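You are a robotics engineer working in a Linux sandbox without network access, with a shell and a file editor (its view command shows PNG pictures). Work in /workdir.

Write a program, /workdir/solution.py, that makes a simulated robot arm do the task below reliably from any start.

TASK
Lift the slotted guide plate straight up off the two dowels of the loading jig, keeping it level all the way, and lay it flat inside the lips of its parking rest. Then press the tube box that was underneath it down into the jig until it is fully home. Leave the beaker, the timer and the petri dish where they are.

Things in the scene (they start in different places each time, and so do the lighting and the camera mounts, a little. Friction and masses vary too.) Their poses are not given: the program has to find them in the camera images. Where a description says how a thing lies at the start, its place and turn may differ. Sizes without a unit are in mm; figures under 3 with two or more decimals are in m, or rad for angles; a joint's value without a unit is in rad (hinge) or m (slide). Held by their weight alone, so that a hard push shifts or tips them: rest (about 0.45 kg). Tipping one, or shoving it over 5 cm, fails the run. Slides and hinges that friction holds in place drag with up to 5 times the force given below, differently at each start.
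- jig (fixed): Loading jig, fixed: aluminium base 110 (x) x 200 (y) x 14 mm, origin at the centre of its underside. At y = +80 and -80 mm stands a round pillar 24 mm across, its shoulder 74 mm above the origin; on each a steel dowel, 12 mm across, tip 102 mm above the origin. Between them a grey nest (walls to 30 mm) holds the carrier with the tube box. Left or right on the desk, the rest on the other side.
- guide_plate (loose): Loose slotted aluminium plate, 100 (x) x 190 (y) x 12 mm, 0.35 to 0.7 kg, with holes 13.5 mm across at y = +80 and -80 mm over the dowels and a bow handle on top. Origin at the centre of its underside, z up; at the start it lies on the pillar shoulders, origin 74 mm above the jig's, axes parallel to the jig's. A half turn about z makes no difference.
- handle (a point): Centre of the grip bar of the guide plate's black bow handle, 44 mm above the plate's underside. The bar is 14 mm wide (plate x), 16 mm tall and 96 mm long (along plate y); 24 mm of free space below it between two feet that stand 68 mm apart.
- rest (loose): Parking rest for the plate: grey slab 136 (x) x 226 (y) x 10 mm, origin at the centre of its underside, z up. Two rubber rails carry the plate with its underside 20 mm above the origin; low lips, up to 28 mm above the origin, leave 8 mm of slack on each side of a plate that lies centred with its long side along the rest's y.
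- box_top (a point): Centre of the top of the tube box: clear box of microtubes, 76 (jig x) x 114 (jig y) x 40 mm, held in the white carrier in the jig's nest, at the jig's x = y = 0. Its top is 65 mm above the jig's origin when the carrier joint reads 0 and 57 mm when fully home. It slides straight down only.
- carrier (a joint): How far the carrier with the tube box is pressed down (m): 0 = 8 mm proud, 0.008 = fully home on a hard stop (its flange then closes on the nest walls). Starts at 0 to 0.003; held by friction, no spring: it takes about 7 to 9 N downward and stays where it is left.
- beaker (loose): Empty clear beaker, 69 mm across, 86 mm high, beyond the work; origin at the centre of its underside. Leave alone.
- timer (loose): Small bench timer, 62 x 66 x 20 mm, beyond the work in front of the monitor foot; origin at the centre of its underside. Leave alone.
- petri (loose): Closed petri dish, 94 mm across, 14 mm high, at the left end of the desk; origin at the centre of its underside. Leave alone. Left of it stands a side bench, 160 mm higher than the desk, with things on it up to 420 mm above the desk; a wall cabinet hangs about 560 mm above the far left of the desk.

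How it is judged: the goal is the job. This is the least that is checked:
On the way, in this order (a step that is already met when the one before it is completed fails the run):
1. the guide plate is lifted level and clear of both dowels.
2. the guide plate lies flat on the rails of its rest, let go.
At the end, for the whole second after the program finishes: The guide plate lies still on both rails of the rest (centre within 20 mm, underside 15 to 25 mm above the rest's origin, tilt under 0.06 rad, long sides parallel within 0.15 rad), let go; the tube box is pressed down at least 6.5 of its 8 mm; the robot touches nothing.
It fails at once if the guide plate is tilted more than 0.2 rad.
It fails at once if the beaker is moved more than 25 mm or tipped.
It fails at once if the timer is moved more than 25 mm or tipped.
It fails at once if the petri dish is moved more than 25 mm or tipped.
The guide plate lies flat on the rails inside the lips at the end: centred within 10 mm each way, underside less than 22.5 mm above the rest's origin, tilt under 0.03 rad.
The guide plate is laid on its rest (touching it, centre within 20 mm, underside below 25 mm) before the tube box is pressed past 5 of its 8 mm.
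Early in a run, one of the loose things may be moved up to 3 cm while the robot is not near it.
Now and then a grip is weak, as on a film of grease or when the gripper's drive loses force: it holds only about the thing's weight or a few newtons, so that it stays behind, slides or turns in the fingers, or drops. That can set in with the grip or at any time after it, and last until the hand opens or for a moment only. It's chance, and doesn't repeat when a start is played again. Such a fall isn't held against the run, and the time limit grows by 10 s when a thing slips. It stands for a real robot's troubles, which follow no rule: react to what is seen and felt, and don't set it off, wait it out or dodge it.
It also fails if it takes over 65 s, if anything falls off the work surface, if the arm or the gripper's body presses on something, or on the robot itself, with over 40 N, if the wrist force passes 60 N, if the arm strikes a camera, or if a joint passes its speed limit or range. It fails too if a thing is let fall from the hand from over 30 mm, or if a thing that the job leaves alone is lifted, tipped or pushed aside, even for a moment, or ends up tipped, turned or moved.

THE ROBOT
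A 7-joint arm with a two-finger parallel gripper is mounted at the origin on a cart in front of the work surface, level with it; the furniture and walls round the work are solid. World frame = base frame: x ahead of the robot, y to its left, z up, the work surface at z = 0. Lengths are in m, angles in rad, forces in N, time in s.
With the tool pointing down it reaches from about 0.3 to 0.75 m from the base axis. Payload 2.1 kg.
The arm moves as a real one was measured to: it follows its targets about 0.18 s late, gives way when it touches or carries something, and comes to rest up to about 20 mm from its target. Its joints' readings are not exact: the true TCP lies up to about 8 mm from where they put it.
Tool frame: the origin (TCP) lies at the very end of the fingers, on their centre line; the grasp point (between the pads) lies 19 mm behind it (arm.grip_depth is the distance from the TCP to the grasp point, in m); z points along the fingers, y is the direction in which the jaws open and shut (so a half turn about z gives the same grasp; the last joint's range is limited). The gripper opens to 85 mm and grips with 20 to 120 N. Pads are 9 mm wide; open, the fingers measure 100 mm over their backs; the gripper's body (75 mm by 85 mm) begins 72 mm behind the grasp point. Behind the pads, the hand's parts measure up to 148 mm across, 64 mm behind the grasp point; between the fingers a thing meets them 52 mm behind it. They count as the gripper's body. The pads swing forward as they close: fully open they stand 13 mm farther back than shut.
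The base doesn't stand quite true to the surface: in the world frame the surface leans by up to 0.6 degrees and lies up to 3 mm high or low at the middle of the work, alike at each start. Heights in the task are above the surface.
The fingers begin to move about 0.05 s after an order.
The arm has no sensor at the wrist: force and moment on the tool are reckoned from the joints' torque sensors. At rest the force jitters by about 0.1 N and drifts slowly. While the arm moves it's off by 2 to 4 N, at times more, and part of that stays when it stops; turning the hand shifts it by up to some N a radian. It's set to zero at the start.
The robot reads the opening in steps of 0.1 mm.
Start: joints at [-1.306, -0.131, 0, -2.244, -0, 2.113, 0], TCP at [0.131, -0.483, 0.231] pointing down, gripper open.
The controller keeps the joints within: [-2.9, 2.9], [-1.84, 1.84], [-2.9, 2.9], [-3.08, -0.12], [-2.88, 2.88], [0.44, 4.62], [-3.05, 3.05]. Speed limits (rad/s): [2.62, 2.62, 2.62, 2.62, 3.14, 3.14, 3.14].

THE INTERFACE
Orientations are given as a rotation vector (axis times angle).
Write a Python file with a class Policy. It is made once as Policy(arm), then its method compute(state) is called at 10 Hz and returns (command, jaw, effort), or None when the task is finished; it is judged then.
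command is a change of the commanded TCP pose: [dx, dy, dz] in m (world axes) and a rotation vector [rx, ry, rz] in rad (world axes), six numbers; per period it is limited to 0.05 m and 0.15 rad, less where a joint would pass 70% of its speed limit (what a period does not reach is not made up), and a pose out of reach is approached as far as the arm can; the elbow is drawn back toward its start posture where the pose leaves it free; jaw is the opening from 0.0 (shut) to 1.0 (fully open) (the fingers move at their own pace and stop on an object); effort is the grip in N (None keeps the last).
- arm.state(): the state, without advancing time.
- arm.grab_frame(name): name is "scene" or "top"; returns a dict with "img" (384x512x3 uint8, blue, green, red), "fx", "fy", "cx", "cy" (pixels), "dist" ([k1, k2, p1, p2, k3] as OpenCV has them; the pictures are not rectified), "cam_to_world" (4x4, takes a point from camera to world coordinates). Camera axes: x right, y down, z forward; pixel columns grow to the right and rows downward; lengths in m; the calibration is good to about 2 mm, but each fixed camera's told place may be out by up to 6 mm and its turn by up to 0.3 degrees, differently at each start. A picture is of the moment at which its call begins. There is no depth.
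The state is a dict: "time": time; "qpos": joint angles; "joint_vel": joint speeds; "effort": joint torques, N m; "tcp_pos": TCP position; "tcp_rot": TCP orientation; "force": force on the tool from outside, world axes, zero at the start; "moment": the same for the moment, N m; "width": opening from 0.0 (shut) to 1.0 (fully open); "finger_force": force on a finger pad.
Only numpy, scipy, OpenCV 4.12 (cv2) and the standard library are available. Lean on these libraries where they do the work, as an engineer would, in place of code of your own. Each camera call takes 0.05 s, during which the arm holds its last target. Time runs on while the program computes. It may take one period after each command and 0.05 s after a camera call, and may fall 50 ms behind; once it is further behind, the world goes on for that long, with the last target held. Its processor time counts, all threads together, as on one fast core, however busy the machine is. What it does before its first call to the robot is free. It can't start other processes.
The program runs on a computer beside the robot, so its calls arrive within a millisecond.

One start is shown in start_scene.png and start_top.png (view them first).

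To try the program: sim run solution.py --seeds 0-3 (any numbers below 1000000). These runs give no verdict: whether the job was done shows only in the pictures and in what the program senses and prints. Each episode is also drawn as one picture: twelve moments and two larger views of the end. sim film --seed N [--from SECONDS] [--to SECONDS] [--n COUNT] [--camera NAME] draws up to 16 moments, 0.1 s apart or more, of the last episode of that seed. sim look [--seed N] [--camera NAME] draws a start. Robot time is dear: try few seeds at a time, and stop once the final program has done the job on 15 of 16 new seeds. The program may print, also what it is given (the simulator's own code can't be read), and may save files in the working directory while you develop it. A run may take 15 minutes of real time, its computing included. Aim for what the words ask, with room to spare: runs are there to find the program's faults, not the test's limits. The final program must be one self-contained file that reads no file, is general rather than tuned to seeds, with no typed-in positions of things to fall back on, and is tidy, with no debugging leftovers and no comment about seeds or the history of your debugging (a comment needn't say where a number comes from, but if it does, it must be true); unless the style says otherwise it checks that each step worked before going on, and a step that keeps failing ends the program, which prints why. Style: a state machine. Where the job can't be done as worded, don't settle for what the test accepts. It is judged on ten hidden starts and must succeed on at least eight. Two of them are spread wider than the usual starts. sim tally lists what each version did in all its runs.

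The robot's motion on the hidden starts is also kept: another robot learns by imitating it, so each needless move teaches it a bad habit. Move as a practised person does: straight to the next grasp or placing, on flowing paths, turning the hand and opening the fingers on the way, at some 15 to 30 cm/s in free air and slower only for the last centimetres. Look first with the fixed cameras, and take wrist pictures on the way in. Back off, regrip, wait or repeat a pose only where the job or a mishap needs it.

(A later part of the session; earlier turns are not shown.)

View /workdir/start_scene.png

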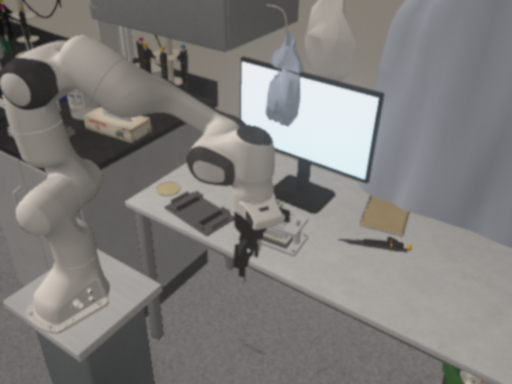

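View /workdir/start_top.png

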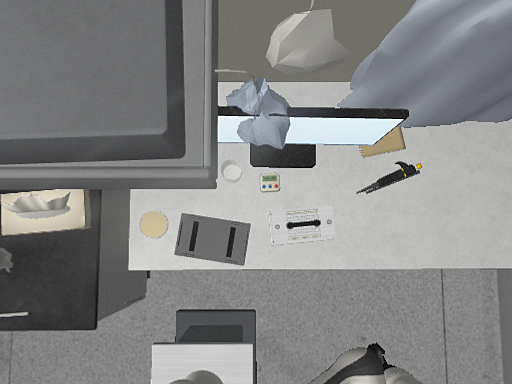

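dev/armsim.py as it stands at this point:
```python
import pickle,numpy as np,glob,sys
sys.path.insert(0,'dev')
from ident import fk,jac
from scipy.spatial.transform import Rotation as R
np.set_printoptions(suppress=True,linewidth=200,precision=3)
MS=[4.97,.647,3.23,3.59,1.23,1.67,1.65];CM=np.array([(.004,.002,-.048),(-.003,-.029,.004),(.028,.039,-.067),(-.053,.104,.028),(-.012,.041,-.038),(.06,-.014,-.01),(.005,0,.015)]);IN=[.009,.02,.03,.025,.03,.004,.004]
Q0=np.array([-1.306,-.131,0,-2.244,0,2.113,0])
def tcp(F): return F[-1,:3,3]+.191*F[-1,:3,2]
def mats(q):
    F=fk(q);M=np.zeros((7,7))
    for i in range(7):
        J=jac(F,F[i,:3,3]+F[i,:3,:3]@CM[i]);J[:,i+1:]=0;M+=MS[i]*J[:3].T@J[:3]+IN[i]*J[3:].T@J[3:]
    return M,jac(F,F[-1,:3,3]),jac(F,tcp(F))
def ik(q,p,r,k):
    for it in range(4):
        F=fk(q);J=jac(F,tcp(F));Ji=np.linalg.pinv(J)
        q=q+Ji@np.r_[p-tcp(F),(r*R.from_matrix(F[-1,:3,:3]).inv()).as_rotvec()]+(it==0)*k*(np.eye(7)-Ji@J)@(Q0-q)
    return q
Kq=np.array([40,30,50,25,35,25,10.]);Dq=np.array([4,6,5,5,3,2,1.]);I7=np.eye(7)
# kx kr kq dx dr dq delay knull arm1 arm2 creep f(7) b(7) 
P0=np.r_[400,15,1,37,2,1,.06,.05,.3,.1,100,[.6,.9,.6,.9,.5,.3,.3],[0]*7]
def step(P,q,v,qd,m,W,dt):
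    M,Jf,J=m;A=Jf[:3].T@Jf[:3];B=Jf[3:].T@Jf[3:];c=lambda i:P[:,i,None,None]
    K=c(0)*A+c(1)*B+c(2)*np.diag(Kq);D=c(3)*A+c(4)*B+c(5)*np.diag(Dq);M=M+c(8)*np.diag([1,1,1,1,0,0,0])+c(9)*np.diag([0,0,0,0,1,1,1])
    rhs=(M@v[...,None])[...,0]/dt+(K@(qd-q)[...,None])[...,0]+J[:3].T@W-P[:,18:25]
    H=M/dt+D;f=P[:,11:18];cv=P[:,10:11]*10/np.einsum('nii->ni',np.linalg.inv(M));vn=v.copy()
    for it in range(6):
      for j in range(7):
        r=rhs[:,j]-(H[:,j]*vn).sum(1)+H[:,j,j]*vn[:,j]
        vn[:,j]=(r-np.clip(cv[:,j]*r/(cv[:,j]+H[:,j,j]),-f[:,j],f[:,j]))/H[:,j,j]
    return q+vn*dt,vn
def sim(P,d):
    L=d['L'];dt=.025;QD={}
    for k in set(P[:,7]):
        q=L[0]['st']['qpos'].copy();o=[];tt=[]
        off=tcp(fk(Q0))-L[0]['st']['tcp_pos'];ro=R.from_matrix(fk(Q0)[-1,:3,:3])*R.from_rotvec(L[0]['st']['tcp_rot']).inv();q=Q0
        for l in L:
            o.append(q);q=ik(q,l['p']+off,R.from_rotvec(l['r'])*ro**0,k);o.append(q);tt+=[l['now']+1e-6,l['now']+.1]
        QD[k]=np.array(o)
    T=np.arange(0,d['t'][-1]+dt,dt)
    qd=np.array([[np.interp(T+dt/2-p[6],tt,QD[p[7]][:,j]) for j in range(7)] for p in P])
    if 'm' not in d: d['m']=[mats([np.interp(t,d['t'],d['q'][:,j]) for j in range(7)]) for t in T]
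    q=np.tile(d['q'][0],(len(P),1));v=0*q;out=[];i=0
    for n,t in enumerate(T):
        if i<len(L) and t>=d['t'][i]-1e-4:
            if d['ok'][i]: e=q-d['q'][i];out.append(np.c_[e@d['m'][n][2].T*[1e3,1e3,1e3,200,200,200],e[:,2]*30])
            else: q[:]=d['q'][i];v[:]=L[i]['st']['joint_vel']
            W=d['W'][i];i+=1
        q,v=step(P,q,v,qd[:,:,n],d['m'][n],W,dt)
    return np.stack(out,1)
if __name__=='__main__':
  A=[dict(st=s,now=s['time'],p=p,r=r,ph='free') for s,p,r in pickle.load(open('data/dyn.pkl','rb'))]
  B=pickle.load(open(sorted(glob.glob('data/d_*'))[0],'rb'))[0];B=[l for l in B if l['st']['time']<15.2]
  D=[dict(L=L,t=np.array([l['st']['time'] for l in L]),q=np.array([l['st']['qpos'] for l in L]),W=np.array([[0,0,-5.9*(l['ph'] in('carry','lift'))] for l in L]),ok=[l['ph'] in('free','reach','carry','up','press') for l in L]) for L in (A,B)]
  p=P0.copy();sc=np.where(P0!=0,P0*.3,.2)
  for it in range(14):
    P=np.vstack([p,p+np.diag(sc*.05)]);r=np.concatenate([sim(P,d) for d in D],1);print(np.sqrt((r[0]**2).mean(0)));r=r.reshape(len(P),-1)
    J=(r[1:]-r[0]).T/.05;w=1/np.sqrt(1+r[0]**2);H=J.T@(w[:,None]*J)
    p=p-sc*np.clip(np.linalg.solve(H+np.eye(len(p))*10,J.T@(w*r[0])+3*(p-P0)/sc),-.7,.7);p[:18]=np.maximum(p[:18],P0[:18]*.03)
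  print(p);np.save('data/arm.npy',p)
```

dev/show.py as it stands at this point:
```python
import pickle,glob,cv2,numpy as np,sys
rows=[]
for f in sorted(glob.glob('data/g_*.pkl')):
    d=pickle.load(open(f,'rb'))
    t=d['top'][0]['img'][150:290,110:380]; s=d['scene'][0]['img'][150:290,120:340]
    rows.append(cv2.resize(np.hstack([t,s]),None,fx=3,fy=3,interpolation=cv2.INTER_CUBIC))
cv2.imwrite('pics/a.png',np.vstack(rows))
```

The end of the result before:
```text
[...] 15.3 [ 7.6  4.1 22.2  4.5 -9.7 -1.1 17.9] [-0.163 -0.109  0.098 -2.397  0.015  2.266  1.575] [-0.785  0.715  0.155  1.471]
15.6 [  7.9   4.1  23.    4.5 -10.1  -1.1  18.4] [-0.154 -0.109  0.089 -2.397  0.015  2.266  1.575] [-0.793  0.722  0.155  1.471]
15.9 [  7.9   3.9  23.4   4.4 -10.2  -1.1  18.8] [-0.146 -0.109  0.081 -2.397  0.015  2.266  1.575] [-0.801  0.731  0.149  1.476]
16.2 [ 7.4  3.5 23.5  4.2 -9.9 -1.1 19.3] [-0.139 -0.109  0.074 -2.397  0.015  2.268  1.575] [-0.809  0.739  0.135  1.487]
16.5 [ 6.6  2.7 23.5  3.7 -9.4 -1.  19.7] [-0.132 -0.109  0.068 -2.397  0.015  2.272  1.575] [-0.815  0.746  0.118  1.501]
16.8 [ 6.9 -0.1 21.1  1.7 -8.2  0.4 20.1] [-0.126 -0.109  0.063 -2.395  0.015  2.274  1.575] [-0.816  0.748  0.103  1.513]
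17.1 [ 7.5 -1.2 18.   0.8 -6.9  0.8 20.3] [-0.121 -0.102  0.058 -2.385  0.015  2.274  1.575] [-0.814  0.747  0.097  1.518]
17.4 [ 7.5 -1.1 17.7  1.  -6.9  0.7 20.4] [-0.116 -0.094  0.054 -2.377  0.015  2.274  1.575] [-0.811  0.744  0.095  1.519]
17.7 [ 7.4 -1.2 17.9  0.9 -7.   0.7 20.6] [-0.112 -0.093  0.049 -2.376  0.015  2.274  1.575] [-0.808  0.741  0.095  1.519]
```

```bash
cd /workdir; sed -i 's/@(Q0-q)$/@((Q0-q)*[0,0,1,0,0,0,0])/; s/,.06,.05,.3,.1,100,/,.06,.08,.3,.1,100,/' dev/armsim.py; time python3 dev/armsim.py
```

```text
[3.441 7.222 5.428 1.257 2.025 1.663 0.244]
[2.444 6.914 5.107 0.698 1.159 0.696 0.211]
[2.27  6.878 4.593 0.456 0.693 0.429 0.217]
[2.338 6.901 4.009 0.406 0.587 0.399 0.227]
[2.409 6.893 3.384 0.381 0.554 0.393 0.239]
[2.511 6.9   2.718 0.372 0.536 0.389 0.248]
[2.602 6.913 2.128 0.367 0.521 0.388 0.25 ]
[2.694 6.927 1.566 0.364 0.508 0.388 0.249]
[2.647 6.896 1.14  0.365 0.475 0.388 0.248]
[2.556 6.849 0.835 0.378 0.431 0.387 0.249]
[2.536 6.829 0.781 0.385 0.417 0.385 0.251]
[2.536 6.819 0.779 0.388 0.414 0.384 0.252]
[2.537 6.813 0.779 0.389 0.413 0.384 0.253]
[2.538 6.81  0.777 0.389 0.413 0.385 0.253]
[355.803  12.031   0.675  44.887   2.152   0.83    0.045   0.086   0.169   0.097 171.673   0.216   0.908   0.831   0.845   0.631   0.444   0.384   0.052  -1.322   0.115   1.052   0.134   0.051
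  -0.037]

real	0m26.134s
user	0m27.862s
sys	0m0.130s
```

```bash
cd /workdir; python3 - <<'E'
s=open('dev/armsim.py').read()
s=s.replace("""        for l in L:
            o.append(q);""","""        prev=L[0]['st']['tcp_pos']
        for l in L:
            dd=l['p']-prev;prev=l['p'];off=off-dd+dd*min(1,.05/(np.linalg.norm(dd)+1e-9))
            o.append(q);""").replace("[0]*7]","[0,-1.3,0,1,0,0,0]]").replace("P0*.3,.2","abs(P0)*.3,.2")
open('dev/armsim.py','w').write(s)
E
time python3 dev/armsim.py
```

```text
[2.958 2.288 1.506 1.363 1.679 1.64  0.179]
[1.173 0.937 0.689 0.729 0.789 0.614 0.16 ]
[0.834 0.671 0.61  0.462 0.528 0.42  0.158]
[0.753 0.608 0.624 0.377 0.431 0.379 0.157]
[0.727 0.594 0.616 0.356 0.399 0.367 0.158]
[0.724 0.587 0.615 0.35  0.392 0.362 0.158]
[0.723 0.584 0.614 0.347 0.39  0.36  0.158]
[0.722 0.582 0.613 0.346 0.39  0.359 0.159]
[0.723 0.582 0.613 0.345 0.389 0.358 0.159]
[0.723 0.581 0.613 0.345 0.389 0.357 0.159]
[0.723 0.581 0.613 0.344 0.389 0.357 0.159]
[0.723 0.581 0.613 0.344 0.389 0.357 0.159]
[0.723 0.581 0.613 0.344 0.389 0.357 0.159]
[0.723 0.581 0.613 0.344 0.389 0.357 0.159]
[385.269  12.399   0.758  46.095   1.916   0.866   0.057   0.083   0.154   0.1   180.368   0.68    0.983   0.569   0.92    0.658   0.481   0.425  -0.439  -1.494  -0.282   1.264   0.153   0.054
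  -0.044]

real	0m28.169s
user	0m30.032s
sys	0m0.080s
```

```bash
cd /workdir; cat > dev/tune.py <<'E'
import sys;sys.path.insert(0,'dev')
from armsim import *
from multiprocessing import Pool
PA=np.load('data/arm.npy')
def down(y): return R.from_euler('z',y-np.pi/2)*R.from_euler('x',np.pi)
FR=np.array([.65,.95,.55,.9,.65,.48,.42]);BI=np.array([0,-1.4,0,1.2,0,0,0])
def trial(a):
  ff,ki,kp,lag,dz,mode=a;out=[]
  for seed in range(6):
    g=np.random.default_rng(seed);P=PA.copy();P[11:18]*=g.uniform(.8,1.2,7);P=P[None]
    J=np.r_[g.uniform(.45,.6),-.38,.1,g.uniform(-.25,.25)];Rr=np.r_[g.uniform(.45,.6),-.05,.1,g.uniform(-.25,.25)]
    if seed%2:J,Rr=Rr,J
    w=g.uniform(3.5,7);q=Q0[None].copy();v=0*q;F=fk(Q0);b=np.r_[tcp(F),np.pi/2-1.306];Z=np.array([0,0,1,0]);XY=1-Z
    mv=[((J-b)*XY,0,2.4),((J-b)*Z,.9,2.2),(Z*.055,4,1.3),(Rr-J,5.1,2.1),(-Z*.085,6.1,1.5),(-Z*.024,7.3,1.3)]
    def ref(t):
        p=b.copy()
        for d,t0,T in mv: u=np.clip((t-t0)/T,0,1);p=p+d*u**3*(10-15*u+6*u*u)
        return p
    I=np.zeros(6);z=np.zeros(7);qs=[Q0,Q0];E=[]
    for k in range(90):
        t=k*.1;F=fk(q[0]);ex=np.mean([ref(t+.1-lag+d) for d in(-.09,0,.09)],0)
        e=np.r_[ex[:3]-tcp(F),(down(ex[3])*R.from_matrix(F[-1,:3,:3]).inv()).as_rotvec()];E.append(e*1e3)
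        m=mats(q[0]);_,Jf,Jt=m;C=Jt@np.linalg.inv(Jf.T@np.diag([385]*3+[12.5]*3)@Jf+np.diag(Kq*.76));Ji=np.linalg.pinv(Jt)
        d=ref(t+.1)-ref(t);dq=Ji@(np.r_[d[:3],0,0,d[3]]+mode*e)-.083*q[0,2]*(I7-Ji@Jt)[:,2]
        z=np.clip(z+dq/dz,-1,1);I+=ki*e;ld=np.clip((t-4)/.4,0,1)
        c=I+kp*e+C@(ff*FR*z+BI+Jt[2]*w*np.clip((t+.15-4)/.4,0,1));r=ref(t+.1)
        qs.append(ik(qs[-1],r[:3]+c[:3],R.from_rotvec(c[3:])*down(r[3]),.083))
        for n in range(4):
            u=((n+.5)*.025-P[0,6])/.1;qd=qs[-2]+(u*(qs[-1]-qs[-2]) if u>0 else u*(qs[-2]-qs[-3]))
            q,v=step(P,q,v,qd,m,np.array([0,0,-w*ld]),.025)
    E=np.abs(E);f=lambda a,b:[np.hypot(E[a:b,0],E[a:b,1]).max(),E[a:b,2].max(),np.hypot(E[a:b,3],E[a:b,4]).max(),E[a:b,5].max()]
    out.append(f(32,36)+f(42,52)+f(80,88))
  return a,np.mean(out,0).round(1)
A=[(0,.2,.4,.28,.002,0),(0,.15,0,.28,.002,0)]+[(.9,ki,kp,lag,dz,mode) for ki,kp in((.1,0),(.15,.2),(.22,.3)) for lag in(.23,.25) for dz in(.001,.003) for mode in(0,.2)]
with Pool(4) as p:
    for r in p.map(trial,A):print(*r)
E
OMP_NUM_THREADS=1 python3 dev/tune.py
```

```text
(0, 0.2, 0.4, 0.28, 0.002, 0) [ 2.6  1.2  7.2  1.3  4.4  5.5 16.3 11.3  2.4  2.9  4.2  1.3]
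(0, 0.15, 0, 0.28, 0.002, 0) [ 4.6  1.8 10.8  1.8  5.9  5.4 20.5 12.2  3.8  2.2  5.3  0.9]
(0.9, 0.1, 0, 0.23, 0.001, 0) [ 5.   5.1 10.7  4.5  2.4  5.2  5.5  3.1  4.1  2.4  3.7  4.2]
(0.9, 0.1, 0, 0.23, 0.001, 0.2) [4.3 4.1 9.  4.  2.3 6.1 4.7 4.1 3.4 2.4 3.6 3.8]
(0.9, 0.1, 0, 0.23, 0.003, 0) [ 5.2  5.2 11.   4.9  3.1  3.9  6.2  3.6  4.3  2.5  3.3  5.2]
(0.9, 0.1, 0, 0.23, 0.003, 0.2) [4.4 4.3 9.3 3.9 2.1 6.3 4.8 3.9 3.5 2.6 3.2 3.9]
(0.9, 0.1, 0, 0.25, 0.001, 0) [3.2 3.5 9.9 2.9 2.7 3.7 5.7 2.9 3.2 1.8 4.1 3.4]
(0.9, 0.1, 0, 0.25, 0.001, 0.2) [2.6 2.7 8.6 2.5 2.1 4.6 4.3 4.1 2.1 1.9 3.8 2.8]
(0.9, 0.1, 0, 0.25, 0.003, 0) [ 3.3  3.6 10.2  3.4  2.8  2.9  6.2  3.2  3.2  1.8  3.6  3.7]
(0.9, 0.1, 0, 0.25, 0.003, 0.2) [2.7 3.  9.1 2.6 1.9 4.7 4.5 3.9 2.3 2.  3.6 3.3]
(0.9, 0.15, 0.2, 0.23, 0.001, 0) [2.8 3.7 7.3 3.2 2.1 4.4 5.1 2.8 2.4 2.4 3.1 3.3]
(0.9, 0.15, 0.2, 0.23, 0.001, 0.2) [2.3 3.1 6.3 3.1 1.5 5.4 4.5 3.  2.3 2.4 3.2 3.3]
(0.9, 0.15, 0.2, 0.23, 0.003, 0) [2.8 3.8 7.3 3.5 2.5 3.3 6.  3.  2.8 2.4 3.  4. ]
(0.9, 0.15, 0.2, 0.23, 0.003, 0.2) [2.3 3.2 6.3 2.7 1.5 5.4 4.8 3.1 2.3 2.6 2.9 3.1]
(0.9, 0.15, 0.2, 0.25, 0.001, 0) [2.1 2.3 7.2 2.  2.  3.3 5.  2.9 1.6 2.  3.7 2.6]
(0.9, 0.15, 0.2, 0.25, 0.001, 0.2) [1.6 2.  6.  1.5 1.5 4.2 4.2 3.4 1.7 1.9 3.6 2. ]
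(0.9, 0.15, 0.2, 0.25, 0.003, 0) [1.9 2.4 7.  2.5 2.2 2.5 5.8 2.9 1.8 2.  3.4 2.5]
(0.9, 0.15, 0.2, 0.25, 0.003, 0.2) [1.6 2.  6.2 1.7 1.5 4.2 4.5 3.3 1.6 2.  3.2 2.1]
(0.9, 0.22, 0.3, 0.23, 0.001, 0) [1.2 2.5 4.4 2.7 1.6 3.7 4.6 2.6 1.5 2.8 3.  2.8]
(0.9, 0.22, 0.3, 0.23, 0.001, 0.2) [1.3 2.2 4.5 2.2 1.4 5.  4.3 2.5 1.4 2.7 3.2 2.7]
(0.9, 0.22, 0.3, 0.23, 0.003, 0) [1.3 2.4 4.2 2.9 2.  3.3 5.8 2.6 1.7 2.8 3.1 3.1]
(0.9, 0.22, 0.3, 0.23, 0.003, 0.2) [1.1 2.2 4.1 2.1 1.6 4.8 4.7 2.6 1.6 2.8 3.  2.4]
(0.9, 0.22, 0.3, 0.25, 0.001, 0) [0.9 1.5 4.4 1.7 1.5 3.1 4.4 2.9 1.2 2.6 3.7 2. ]
(0.9, 0.22, 0.3, 0.25, 0.001, 0.2) [0.8 1.3 4.1 1.5 1.4 3.9 4.4 2.8 1.2 2.3 3.8 1.7]
(0.9, 0.22, 0.3, 0.25, 0.003, 0) [0.9 1.3 3.9 1.9 1.5 2.8 5.5 2.9 1.4 2.7 3.6 1.6]
(0.9, 0.22, 0.3, 0.25, 0.003, 0.2) [0.9 1.2 3.8 1.5 1.6 4.  4.8 3.  1.3 2.5 3.2 1.3]
```

```bash
cd /workdir; cat > dev/p1.py <<'E'
"""Move the guide plate from its jig to the parking rest, then press the tube box home.

The parts are found by fitting drawn models to the two fixed cameras' pictures. The hand follows
overlapping minimum-jerk strokes under a servo that cancels the arm's friction and sag. Policy is
the state machine; each state checks its result by touch or by sight.
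"""
from dataclasses import dataclass, replace
from itertools import combinations

import cv2
import numpy as np
from scipy.spatial.transform import Rotation

cv2.setNumThreads(1)

MM = 1e-3
PERIOD = 0.1
UP = np.array([0.0, 0.0, 1.0])

# Heights in m: above the plate's underside, and above the origin of the jig or the rest.
BAR_HEIGHT = 0.044
SHOULDER_HEIGHT = 0.074
DOWEL_HEIGHT = 0.102
BOX_PROUD_HEIGHT = 0.065
BOX_HOME_HEIGHT = 0.057
RAIL_HEIGHT = 0.020
LIP_HEIGHT = 0.028


# ------------------------------------------------------------------------------------ kinematics

# Modified Denavit-Hartenberg rows (a, d, twist in quarter turns); the last ends at the flange.
LINKS = [(0, 0.333, 0), (0, 0, -1), (0, 0.316, 1), (0.0825, 0, 1), (-0.0825, 0.384, -1),
         (0, 0, 1), (0.088, 0.107, 1)]


def link_frames(qpos):
    frame, frames = np.eye(4), []
    for (a, d, twist), angle in zip(LINKS, qpos):
        ct, st = np.cos(twist * np.pi / 2), np.sin(twist * np.pi / 2)
        c, s = np.cos(angle), np.sin(angle)
        frame = frame @ [[c, -s, 0, a], [s * ct, c * ct, -st, -d * st],
                         [s * st, c * st, ct, d * ct], [0, 0, 0, 1]]
        frames.append(frame)
    return np.array(frames)


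def jacobian(frames, point):
    axes = frames[:, :3, 2]
    return np.vstack([np.cross(axes, point - frames[:, :3, 3]).T, axes.T])


def turn(yaw):
    return Rotation.from_rotvec(yaw * UP)


# ---------------------------------------------------------------------------------------- models

MATERIALS = ["background", "plate", "slot", "hole", "handle", "slab", "rail", "base", "dowel",
             "nest", "carrier", "box"]
SHADES = 3 * len(MATERIALS)  # A material looks different on faces that point along x, y and z.


def block(material, x, y, size_x, size_y, bottom, top):
    corners = np.array([(1, 1), (-1, 1), (-1, -1), (1, -1)])
    return material, (x, y) + corners * (size_x, size_y) / 2, bottom, top


def post(material, y, diameter, bottom, top):
    angles = (np.arange(8) + 0.5) * np.pi / 4
    return material, (0, y) + 0.525 * diameter * np.c_[np.cos(angles), np.sin(angles)], bottom, top


class Shape:
    """The faces of upright prisms given in mm, in the order in which they are painted."""

    def __init__(self, prisms, origin_height=0.0):
        faces, normals, shades = [], [], []
        for material, outline, bottom, top in prisms:
            sides = [([(*a, bottom), (*b, bottom), (*b, top), (*a, top)],
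                      (b[1] - a[1], a[0] - b[0], 0))
                     for a, b in zip(outline, np.roll(outline, -1, 0)) if top > bottom]
            for face, normal in sides + [([(*a, top) for a in outline], UP)]:
                faces.append(np.repeat(face, 8 // len(face), 0))
                normals.append(normal)
                shades.append(3 * MATERIALS.index(material) + np.abs(normal).argmax())
        self.faces = np.array(faces) * MM - origin_height * UP
        self.normals = np.array(normals, float)
        self.shades = np.array(shades)


# The plate's pose is that of its grip bar's centre.
PLATE = Shape([block("plate", 0, 0, 100, 190, 0, 12)]
              + [block("slot", x, 0, 9, 100, 12, 12) for x in (-38, -20, 20, 38)]
              + [post("hole", y, 13.5, 12, 12) for y in (80, -80)]
              + [post("handle", y, 21, 12, 15) for y in (41, -41)]
              + [block("handle", 0, y, 14, 14, 15, 36) for y in (41, -41)]
              + [block("handle", 0, 0, 14, 96, 36, 52)], BAR_HEIGHT)
DOWEL_TIPS = Shape([post("dowel", y, 12, 86, 100) for y in (80, -80)])
JIG = Shape([block("base", 0, 0, 110, 200, 0, 14),
             post("base", 80, 24, 14, 74), post("dowel", 80, 12, 74, 100),
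             block("nest", 0, 0, 92, 130, 14, 30), block("carrier", 0, 0, 90, 128, 34, 42),
             block("box", 0, 0, 76, 114, 42, 64),
             post("base", -80, 24, 14, 74), post("dowel", -80, 12, 74, 100)])
REST = Shape([block("slab", 0, 0, 136, 226, 0, 10), block("slab", 0, 106, 80, 6, 10, 28)]
             + [block("slab", 61, y, 6, 40, 10, 28) for y in (70, -70)]
             + [block("rail", 0, y, 96, 16, 10, 20) for y in (60, -60)]
             + [block("slab", -61, y, 6, 40, 10, 28) for y in (70, -70)]
             + [block("slab", 0, -106, 80, 6, 10, 28)])


@dataclass(frozen=True, eq=False)
class Body:
    shape: Shape
    pos: np.ndarray
    rot: Rotation

    def moved(self, step):
        """The body shifted by step[:3] and turned by step[3:], both in its own axes."""
        return Body(self.shape, self.pos + self.rot.apply(step[:3]),
                    self.rot * Rotation.from_rotvec(step[3:]))

    def step_to(self, other):
        back = self.rot.inv()
        return np.r_[back.apply(other.pos - self.pos), (back * other.rot).as_rotvec()]

    def faces(self):
        return self.shape.faces @ self.rot.as_matrix().T + self.pos


# ---------------------------------------------------------------------------------------- vision

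# Spheres (link, centre in the link's frame, radius) whose chained hulls enclose the arm.
ARM_OUTLINE = [(1, (0, 0, 0), 0.10), (2, (0, 0, -0.05), 0.08), (3, (0, 0, 0), 0.11),
               (4, (0, 0, -0.26), 0.07), (4, (0, 0.075, 0), 0.068), (5, (0, 0, 0), 0.066),
               (6, (0, 0, -0.15), 0.062), (6, (0.018, 0.018, -0.03), 0.07),
               (6, (0, 0, 0.02), 0.055), (6, (0, 0, 0.11), 0.065), (6, (0, 0, 0.15), 0.026),
               (6, (0, 0, 0.185), 0.02)]


def darkness(grey):
    """How much darker than its surroundings each pixel of a narrow feature is, from 0 to 1."""
    surroundings = cv2.morphologyEx(grey, cv2.MORPH_CLOSE, np.ones((11, 11), np.uint8))
    return 1 - (grey + 1) / (surroundings + 1)


class View:
    """One picture with its camera model, and the pixels that the arm leaves free."""

    SUBPIXELS = 3
    SMOOTHING = {"top": 0.9, "scene": 0.4}
    MODEL_BLUR = {"top": 0.8, "scene": 1.1}

    def __init__(self, name, frame, qpos):
        self.image = cv2.GaussianBlur(frame["img"].astype(np.float32), (0, 0), self.SMOOTHING[name])
        self.blur = self.MODEL_BLUR[name]
        self.matrix = np.array([[frame["fx"], 0, frame["cx"]], [0, frame["fy"], frame["cy"]],
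                                [0, 0, 1]])
        self.dist = np.array(frame["dist"], float)
        pose = np.array(frame["cam_to_world"], float)
        self.axes, self.eye = pose[:3, :3], pose[:3, 3]
        self.free = self.free_of_arm(qpos)

    def project(self, points):
        local = (points - self.eye) @ self.axes
        x, y = local[..., 0] / local[..., 2], local[..., 1] / local[..., 2]
        k1, k2, p1, p2, k3 = self.dist
        r2 = x * x + y * y
        gain = 1 + r2 * (k1 + r2 * (k2 + r2 * k3)) + 2 * (p1 * y + p2 * x)
        bent = np.stack([x * gain + p2 * r2, y * gain + p1 * r2], -1)
        return bent * self.matrix.diagonal()[:2] + self.matrix[:2, 2]

    def unproject(self, pixels, height):
        flat = cv2.undistortPoints(np.array(pixels, float).reshape(-1, 1, 2), self.matrix, self.dist)
        rays = np.c_[flat[:, 0], np.ones(len(flat))] @ self.axes.T
        return self.eye + rays * (height - self.eye[2]) / rays[:, 2:]

    def free_of_arm(self, qpos):
        frames = link_frames(qpos)
        angles = np.linspace(0, 2 * np.pi, 16, endpoint=False)
        ring = np.c_[np.cos(angles), np.sin(angles)] @ self.axes[:, :2].T
        rings = [self.project(frames[link, :3] @ (*centre, 1) + radius * ring)
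                 for link, centre, radius in ARM_OUTLINE]
        free = np.ones(self.image.shape[:2], np.uint8)
        for pair in zip(rings, rings[1:]):
            cv2.fillConvexPoly(free, cv2.convexHull(np.vstack(pair).round().astype(np.int32)), 0)
        return free

    def window(self, body, margin):
        """The rows and columns of the picture round a body."""
        pixels = self.project(body.faces()).reshape(-1, 2)[:, ::-1]
        size = np.array(self.free.shape)
        low = np.clip(pixels.min(0) - margin, 0, size - 8).astype(int)
        high = np.clip(pixels.max(0) + margin + 1, low + 8, size).astype(int)
        return np.s_[low[0]:high[0], low[1]:high[1]]

    def paint(self, bodies, window):
        """The shade of each subpixel of the window."""
        rows, cols = window
        n = self.SUBPIXELS
        canvas = np.zeros((n * (rows.stop - rows.start), n * (cols.stop - cols.start)), np.uint8)
        for body in bodies:
            faces = body.faces()
            facing = (body.rot.apply(body.shape.normals) * (self.eye - faces[:, 0])).sum(1) > 0
            corners = (self.project(faces[facing]) - (cols.start, rows.start) + 0.5) * n - 0.5
            for face, shade in zip((16 * corners).round().astype(np.int32),
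                                   body.shape.shades[facing].tolist()):
                cv2.fillConvexPoly(canvas, face, shade, shift=4)
        return canvas

    def develop(self, canvas, palette):
        """What the camera would make of a painted canvas, given a grey value for each shade."""
        table = np.zeros(256, np.float32)
        table[:SHADES] = palette
        size = (canvas.shape[1] // self.SUBPIXELS, canvas.shape[0] // self.SUBPIXELS)
        small = cv2.resize(cv2.LUT(canvas, table), size, interpolation=cv2.INTER_AREA)
        return cv2.GaussianBlur(small, (7, 7), self.blur)

    def dark_bars(self, height):
        """Centre and direction of each dark bar of about a rail's or the handle's size in reach."""
        dark = (darkness(self.image.mean(2)) > 0.3) * self.free
        count, labels, stats, _ = cv2.connectedComponentsWithStats(dark)
        bars = []
        for label in range(1, count):
            if 60 < stats[label, cv2.CC_STAT_AREA] < 450:
                points = self.unproject(cv2.findNonZero(cv2.compare(labels, label, cv2.CMP_EQ)), height)
                variances, axes = np.linalg.eigh(np.cov(points[:, :2].T))
                width, length = np.sqrt(12 * np.abs(variances))
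                centre = points.mean(0)
                in_reach = centre[0] > 0.3 and np.hypot(*centre[:2]) < 0.85
                if in_reach and 0.08 < length < 0.13 and 0.011 < width < 0.028:
                    bars.append((centre, axes[:, 1]))
        return bars

    def search(self, body, reach):
        """The body slid over the desk, by up to reach pixels, to where its black parts match."""
        window = self.window(body, reach)
        wider = tuple(slice(s.start - reach, s.stop + reach) for s in window)
        palette = np.outer([70 if name in ("handle", "rail") else 200 for name in MATERIALS],
                           (0.8, 0.8, 1)).ravel()
        palette[0] = 200
        drawn = darkness(self.develop(self.paint([body], wider), palette))
        misfit = cv2.matchTemplate(drawn, darkness(self.image[window].mean(2)), cv2.TM_SQDIFF,
                                   mask=self.free[window])
        shift = reach - np.array(cv2.minMaxLoc(misfit)[2])
        return replace(body, pos=self.unproject(self.project(body.pos) + shift, body.pos[2])[0])

    def compare(self, body, behind, before, freedoms):
        """Gauss-Newton terms of the body's pose, and the share of the contrast it explains.

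        The shades' grey values are fitted too, and the background is filled in from round the
        outline, so neither colours nor lighting need to be known.
        """
        window = self.window(body, 7)
        grey, free = self.image[window].mean(2), self.free[window]
        solid = np.arange(SHADES) > 0
        canvas = self.paint([*behind, body, *before], window)
        used = (self.develop(self.paint([body], window), solid) > 0.02) & (free > 0)
        if used.sum() < 150:
            return np.zeros((len(freedoms),) * 2), np.zeros(len(freedoms)), np.nan

        bare = 1 - self.develop(canvas, solid)
        known = ((bare > 0.98) * free + 1e-5).astype(np.float32)
        background = cv2.GaussianBlur(grey * known, (0, 0), 2) / cv2.GaussianBlur(known, (0, 0), 2)
        seen = (grey - bare * background)[used]
        shades = np.flatnonzero(np.bincount(canvas.ravel(), minlength=SHADES) * solid)
        cover = np.array([self.develop(canvas, np.arange(SHADES) == s)[used] for s in shades])
        typical = cover @ grey[used] / (cover.sum(1) + 1e-3)
        weight = np.ones(len(seen))
        for _ in range(3):
            values = np.linalg.solve((cover * weight) @ cover.T + 0.3 * np.eye(len(shades)),
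                                     (cover * weight) @ seen + 0.3 * typical)
            residual = seen - values @ cover
            noise = 1.0 + np.percentile(np.abs(residual), 80)
            weight = 1 / (1 + (residual / (2 * noise)) ** 2)
        palette = np.zeros(SHADES)
        palette[shades] = values

        slopes = np.zeros((len(freedoms), len(seen)))
        for row, axis in enumerate(freedoms):
            size = 0.002 if axis < 3 else 0.03
            plus, minus = (self.develop(self.paint([*behind, body.moved(step), *before], window), palette)
                           for step in np.outer((size, -size), np.eye(6)[axis]))
            slopes[row] = (plus - minus)[used] / (2 * size)
        weighted = slopes * weight / (4 * noise) ** 2  # Neighbouring pixels err alike.
        return weighted @ slopes.T, weighted @ residual, 1 - residual.var() / (grey[used].var() + 1)


def fit(views, body, spread, behind=(), before=(), rounds=6):
    """Refine a pose that is known to within spread (own axes; 0 = fixed). Also returns a score."""
    freedoms = np.flatnonzero(spread)
    prior = np.diag(np.array(spread)[freedoms] ** -2.0)
    step = np.zeros(6)
    for _ in range(rounds):
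        curvatures, gradients, scores = zip(*(view.compare(body.moved(step), behind, before, freedoms)
                                              for view in views))
        change = np.linalg.solve(prior + sum(curvatures), sum(gradients) - prior @ step[freedoms])
        step[freedoms] += 1.3 * change
        if np.all(np.abs(change) < np.where(freedoms < 3, 0.0002, 0.003)):
            break
    return body.moved(step), min((score for score in scores if np.isfinite(score)), default=0.0)


def along(direction):
    """The level orientation, turned least, whose y axis lies along a direction."""
    return turn(np.arctan2(direction[1], direction[0]) % np.pi - np.pi / 2)


ON_DESK = (0.02, 0.02, 0, 0, 0, 0.2)


def best(fits):
    return max(fits, key=lambda result: result[1], default=(None, 0.0))


def find_rest(top):
    guesses = [Body(REST, (a + b) / 2 * (1, 1, 0), along(a - b))
               for (a, u), (b, v) in combinations(top.dark_bars(RAIL_HEIGHT), 2)
               if abs(np.linalg.norm(a - b) - 0.12) < 0.012 and abs(u @ v) > 0.97
               and abs(u @ (a - b)[:2]) < 0.02]
    return best(fit([top], guess, ON_DESK) for guess in guesses)


def jig_under(plate):
    return Body(JIG, plate.pos - (SHOULDER_HEIGHT + BAR_HEIGHT) * UP, plate.rot)


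def find_plate_on_jig(top):
    guesses = [Body(PLATE, centre + 0.012 * UP, along(direction))
               for centre, direction in top.dark_bars(SHOULDER_HEIGHT + BAR_HEIGHT - 0.012)]
    return best(fit([top], guess, ON_DESK, [jig_under(guess)],
                    [replace(jig_under(guess), shape=DOWEL_TIPS)]) for guess in guesses)
E
cat > dev/tv.py <<'E'
import sys,pickle,glob,time;sys.path.insert(0,'dev')
from p1 import *
np.set_printoptions(suppress=True,linewidth=200,precision=1)
def over(v,bs):
    w=v.window(bs[-1],12);im=cv2.resize((v.image*(.6+.4*v.free[...,None]))[w].astype('u1'),None,fx=4,fy=4,interpolation=cv2.INTER_CUBIC)
    v.SUBPIXELS=4;c=v.paint(bs,w);del v.SUBPIXELS
    e=(c!=np.roll(c,1,0))|(c!=np.roll(c,1,1));im[e]=im[e]//2+np.array([0,0,127],'u1')
    o=np.zeros((340,440,3),'u1');im=im[:340,:440];o[:im.shape[0],:im.shape[1]]=im;return o
def sheet(T,fn='pics/a.png'):
    while len(T)%4:T.append(T[0]*0)
    cv2.imwrite(fn,np.vstack([np.hstack(T[i:i+4]) for i in range(0,len(T),4)]))
if __name__=='__main__':
 T=[]
 for fn in sorted(glob.glob('data/g_*.pkl')):
    d=pickle.load(open(fn,'rb'));q=d['state']['qpos'];t0=time.process_time()
    top=View('top',d['top'][0],q);r,s=find_rest(top);t1=time.process_time();p,sp=find_plate_on_jig(top);t2=time.process_time()
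    sc=View('scene',d['scene'][0],q);r2,s2=fit([sc],sc.search(r,9),ON_DESK);t3=time.process_time()
    g=sc.search(p,9);p2,s3=fit([sc],g,ON_DESK,[jig_under(g)],[replace(jig_under(g),shape=DOWEL_TIPS)])
    print('%.2f %.2f %.2f %.2f'%(s,sp,s2,s3),p.pos*1e3,r.step_to(r2)[[0,1,5]]*1e3,p.step_to(p2)[[0,1,5]]*1e3,np.diff([t0,t1,t2,t3])*1e3)
    T+=[over(top,[r]),over(top,[jig_under(p),p]),over(sc,[r2]),over(sc,[jig_under(p2),p2])]
 sheet(T[:16])
E
OMP_NUM_THREADS=1 python3 dev/tv.py
```

View /workdir/pics/a.png

```text
0.71 0.94 0.87 0.97 [ 557.6 -355.4  118. ] [-10.4   0.1 -48.9] [ 6.4 -9.4 17.1] [ 57.4 183.2  40.1]
0.96 0.95 0.61 0.93 [ 501.5 -452.2  118. ] [12.3 15.9 -3.7] [ -5.5   0.3 -50.6] [ 23.2 165.3  38. ]
0.93 0.93 0.70 0.85 [ 529. -434.  118.] [-17.8  12.  -34.9] [  2.3   3.7 -47.2] [ 21.4 141.6  37.7]
0.98 0.97 0.58 0.95 [546.2 -26.1 118. ] [ 17.1  -9.8 -38.4] [-3.8 -2.1 27.6] [ 19.6 148.6  38.5]
0.94 0.91 0.88 0.91 [ 527.4 -474.4  118. ] [ -7.3   0.4 -43.7] [ -1.  -3. -16.] [ 21.9 169.2  38.4]
0.95 0.95 0.88 0.93 [552.2  -6.9 118. ] [-0.8 -4.2 21.6] [-3.7 -1.9 19.7] [ 21.  127.5  43.2]
0.96 0.97 0.69 0.95 [ 481.6 -115.6  118. ] [ 12.7 -12.5 -63.1] [ -3.8 -10.1  12.2] [ 19.8 130.9  44.6]
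0.95 0.97 0.63 0.96 [457.2 -88.4 118. ] [ 28.9   7.8 -77.1] [ 8.8 14.3  0.2] [ 21.7 121.7  40.9]
0.94 0.94 0.95 0.92 [ 540.9 -367.6  118. ] [-2.2  6.5 -0.5] [-0.3  3.1 -9.8] [ 21.8 244.   11.1]
0.93 0.97 0.95 0.95 [ 487.4 -140.4  118. ] [ 7.9 -2.9 -2.2] [ 7.1 -7.2 77. ] [ 21.8 125.9  12.8]
0.83 0.97 0.50 0.95 [482.5 -30.6 118. ] [ 45.7  -0.6 -82.8] [ 10.1   4.8 -26.7] [ 50.3 129.4  37.8]
0.98 0.94 0.85 0.64 [ 568.7 -123.9  118. ] [ -2.2  -8.8 -45.7] [ -3.2  -1.4 231.9] [ 20.5 148.4  44. ]
0.97 0.96 0.60 0.87 [ 476.4 -317.   118. ] [-23.3 -13.  -16.5] [   5.   -14.7 -174.9] [ 21.9 244.4  39.5]
0.93 0.96 0.78 0.83 [ 500.  -305.1  118. ] [ -11.3   -3.8 -160.1] [  -1.1   -8.8 -193.1] [ 21.9 132.9  42.3]
0.87 0.96 0.67 0.96 [ 545.7 -310.2  118. ] [   4.3   19.3 -216.9] [ 2.4  2.6 29.7] [ 58.2 148.9  42.3]
0.91 0.96 0.90 0.92 [ 551.2 -132.   118. ] [ -3.  -12.6 -13.4] [  4.  -11.1 180.1] [ 18.2 126.4  30.6]
0.97 0.93 0.91 0.98 [ 598.7 -339.   118. ] [  2.9   3.7 -10.8] [ 1.6  5.5 -3.5] [ 16.2 198.7  26.3]
0.95 0.95 0.51 0.96 [ 455.1 -172.7  118. ] [35.7 -1.3 -8.8] [ 8.7  0.6 69.6] [ 15.8 172.6  27.1]
0.76 0.94 0.82 0.81 [ 530.  -359.3  118. ] [ -2.9  -1.9 -60.8] [  -6.9  -15.4 -180.3] [ 66.  195.8  41. ]
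0.78 0.95 0.73 0.90 [ 494.7 -351.3  118. ] [  15.3   -8.2 -147.1] [   9.6  -14.9 -134.7] [ 53.2 114.   36.5]
```

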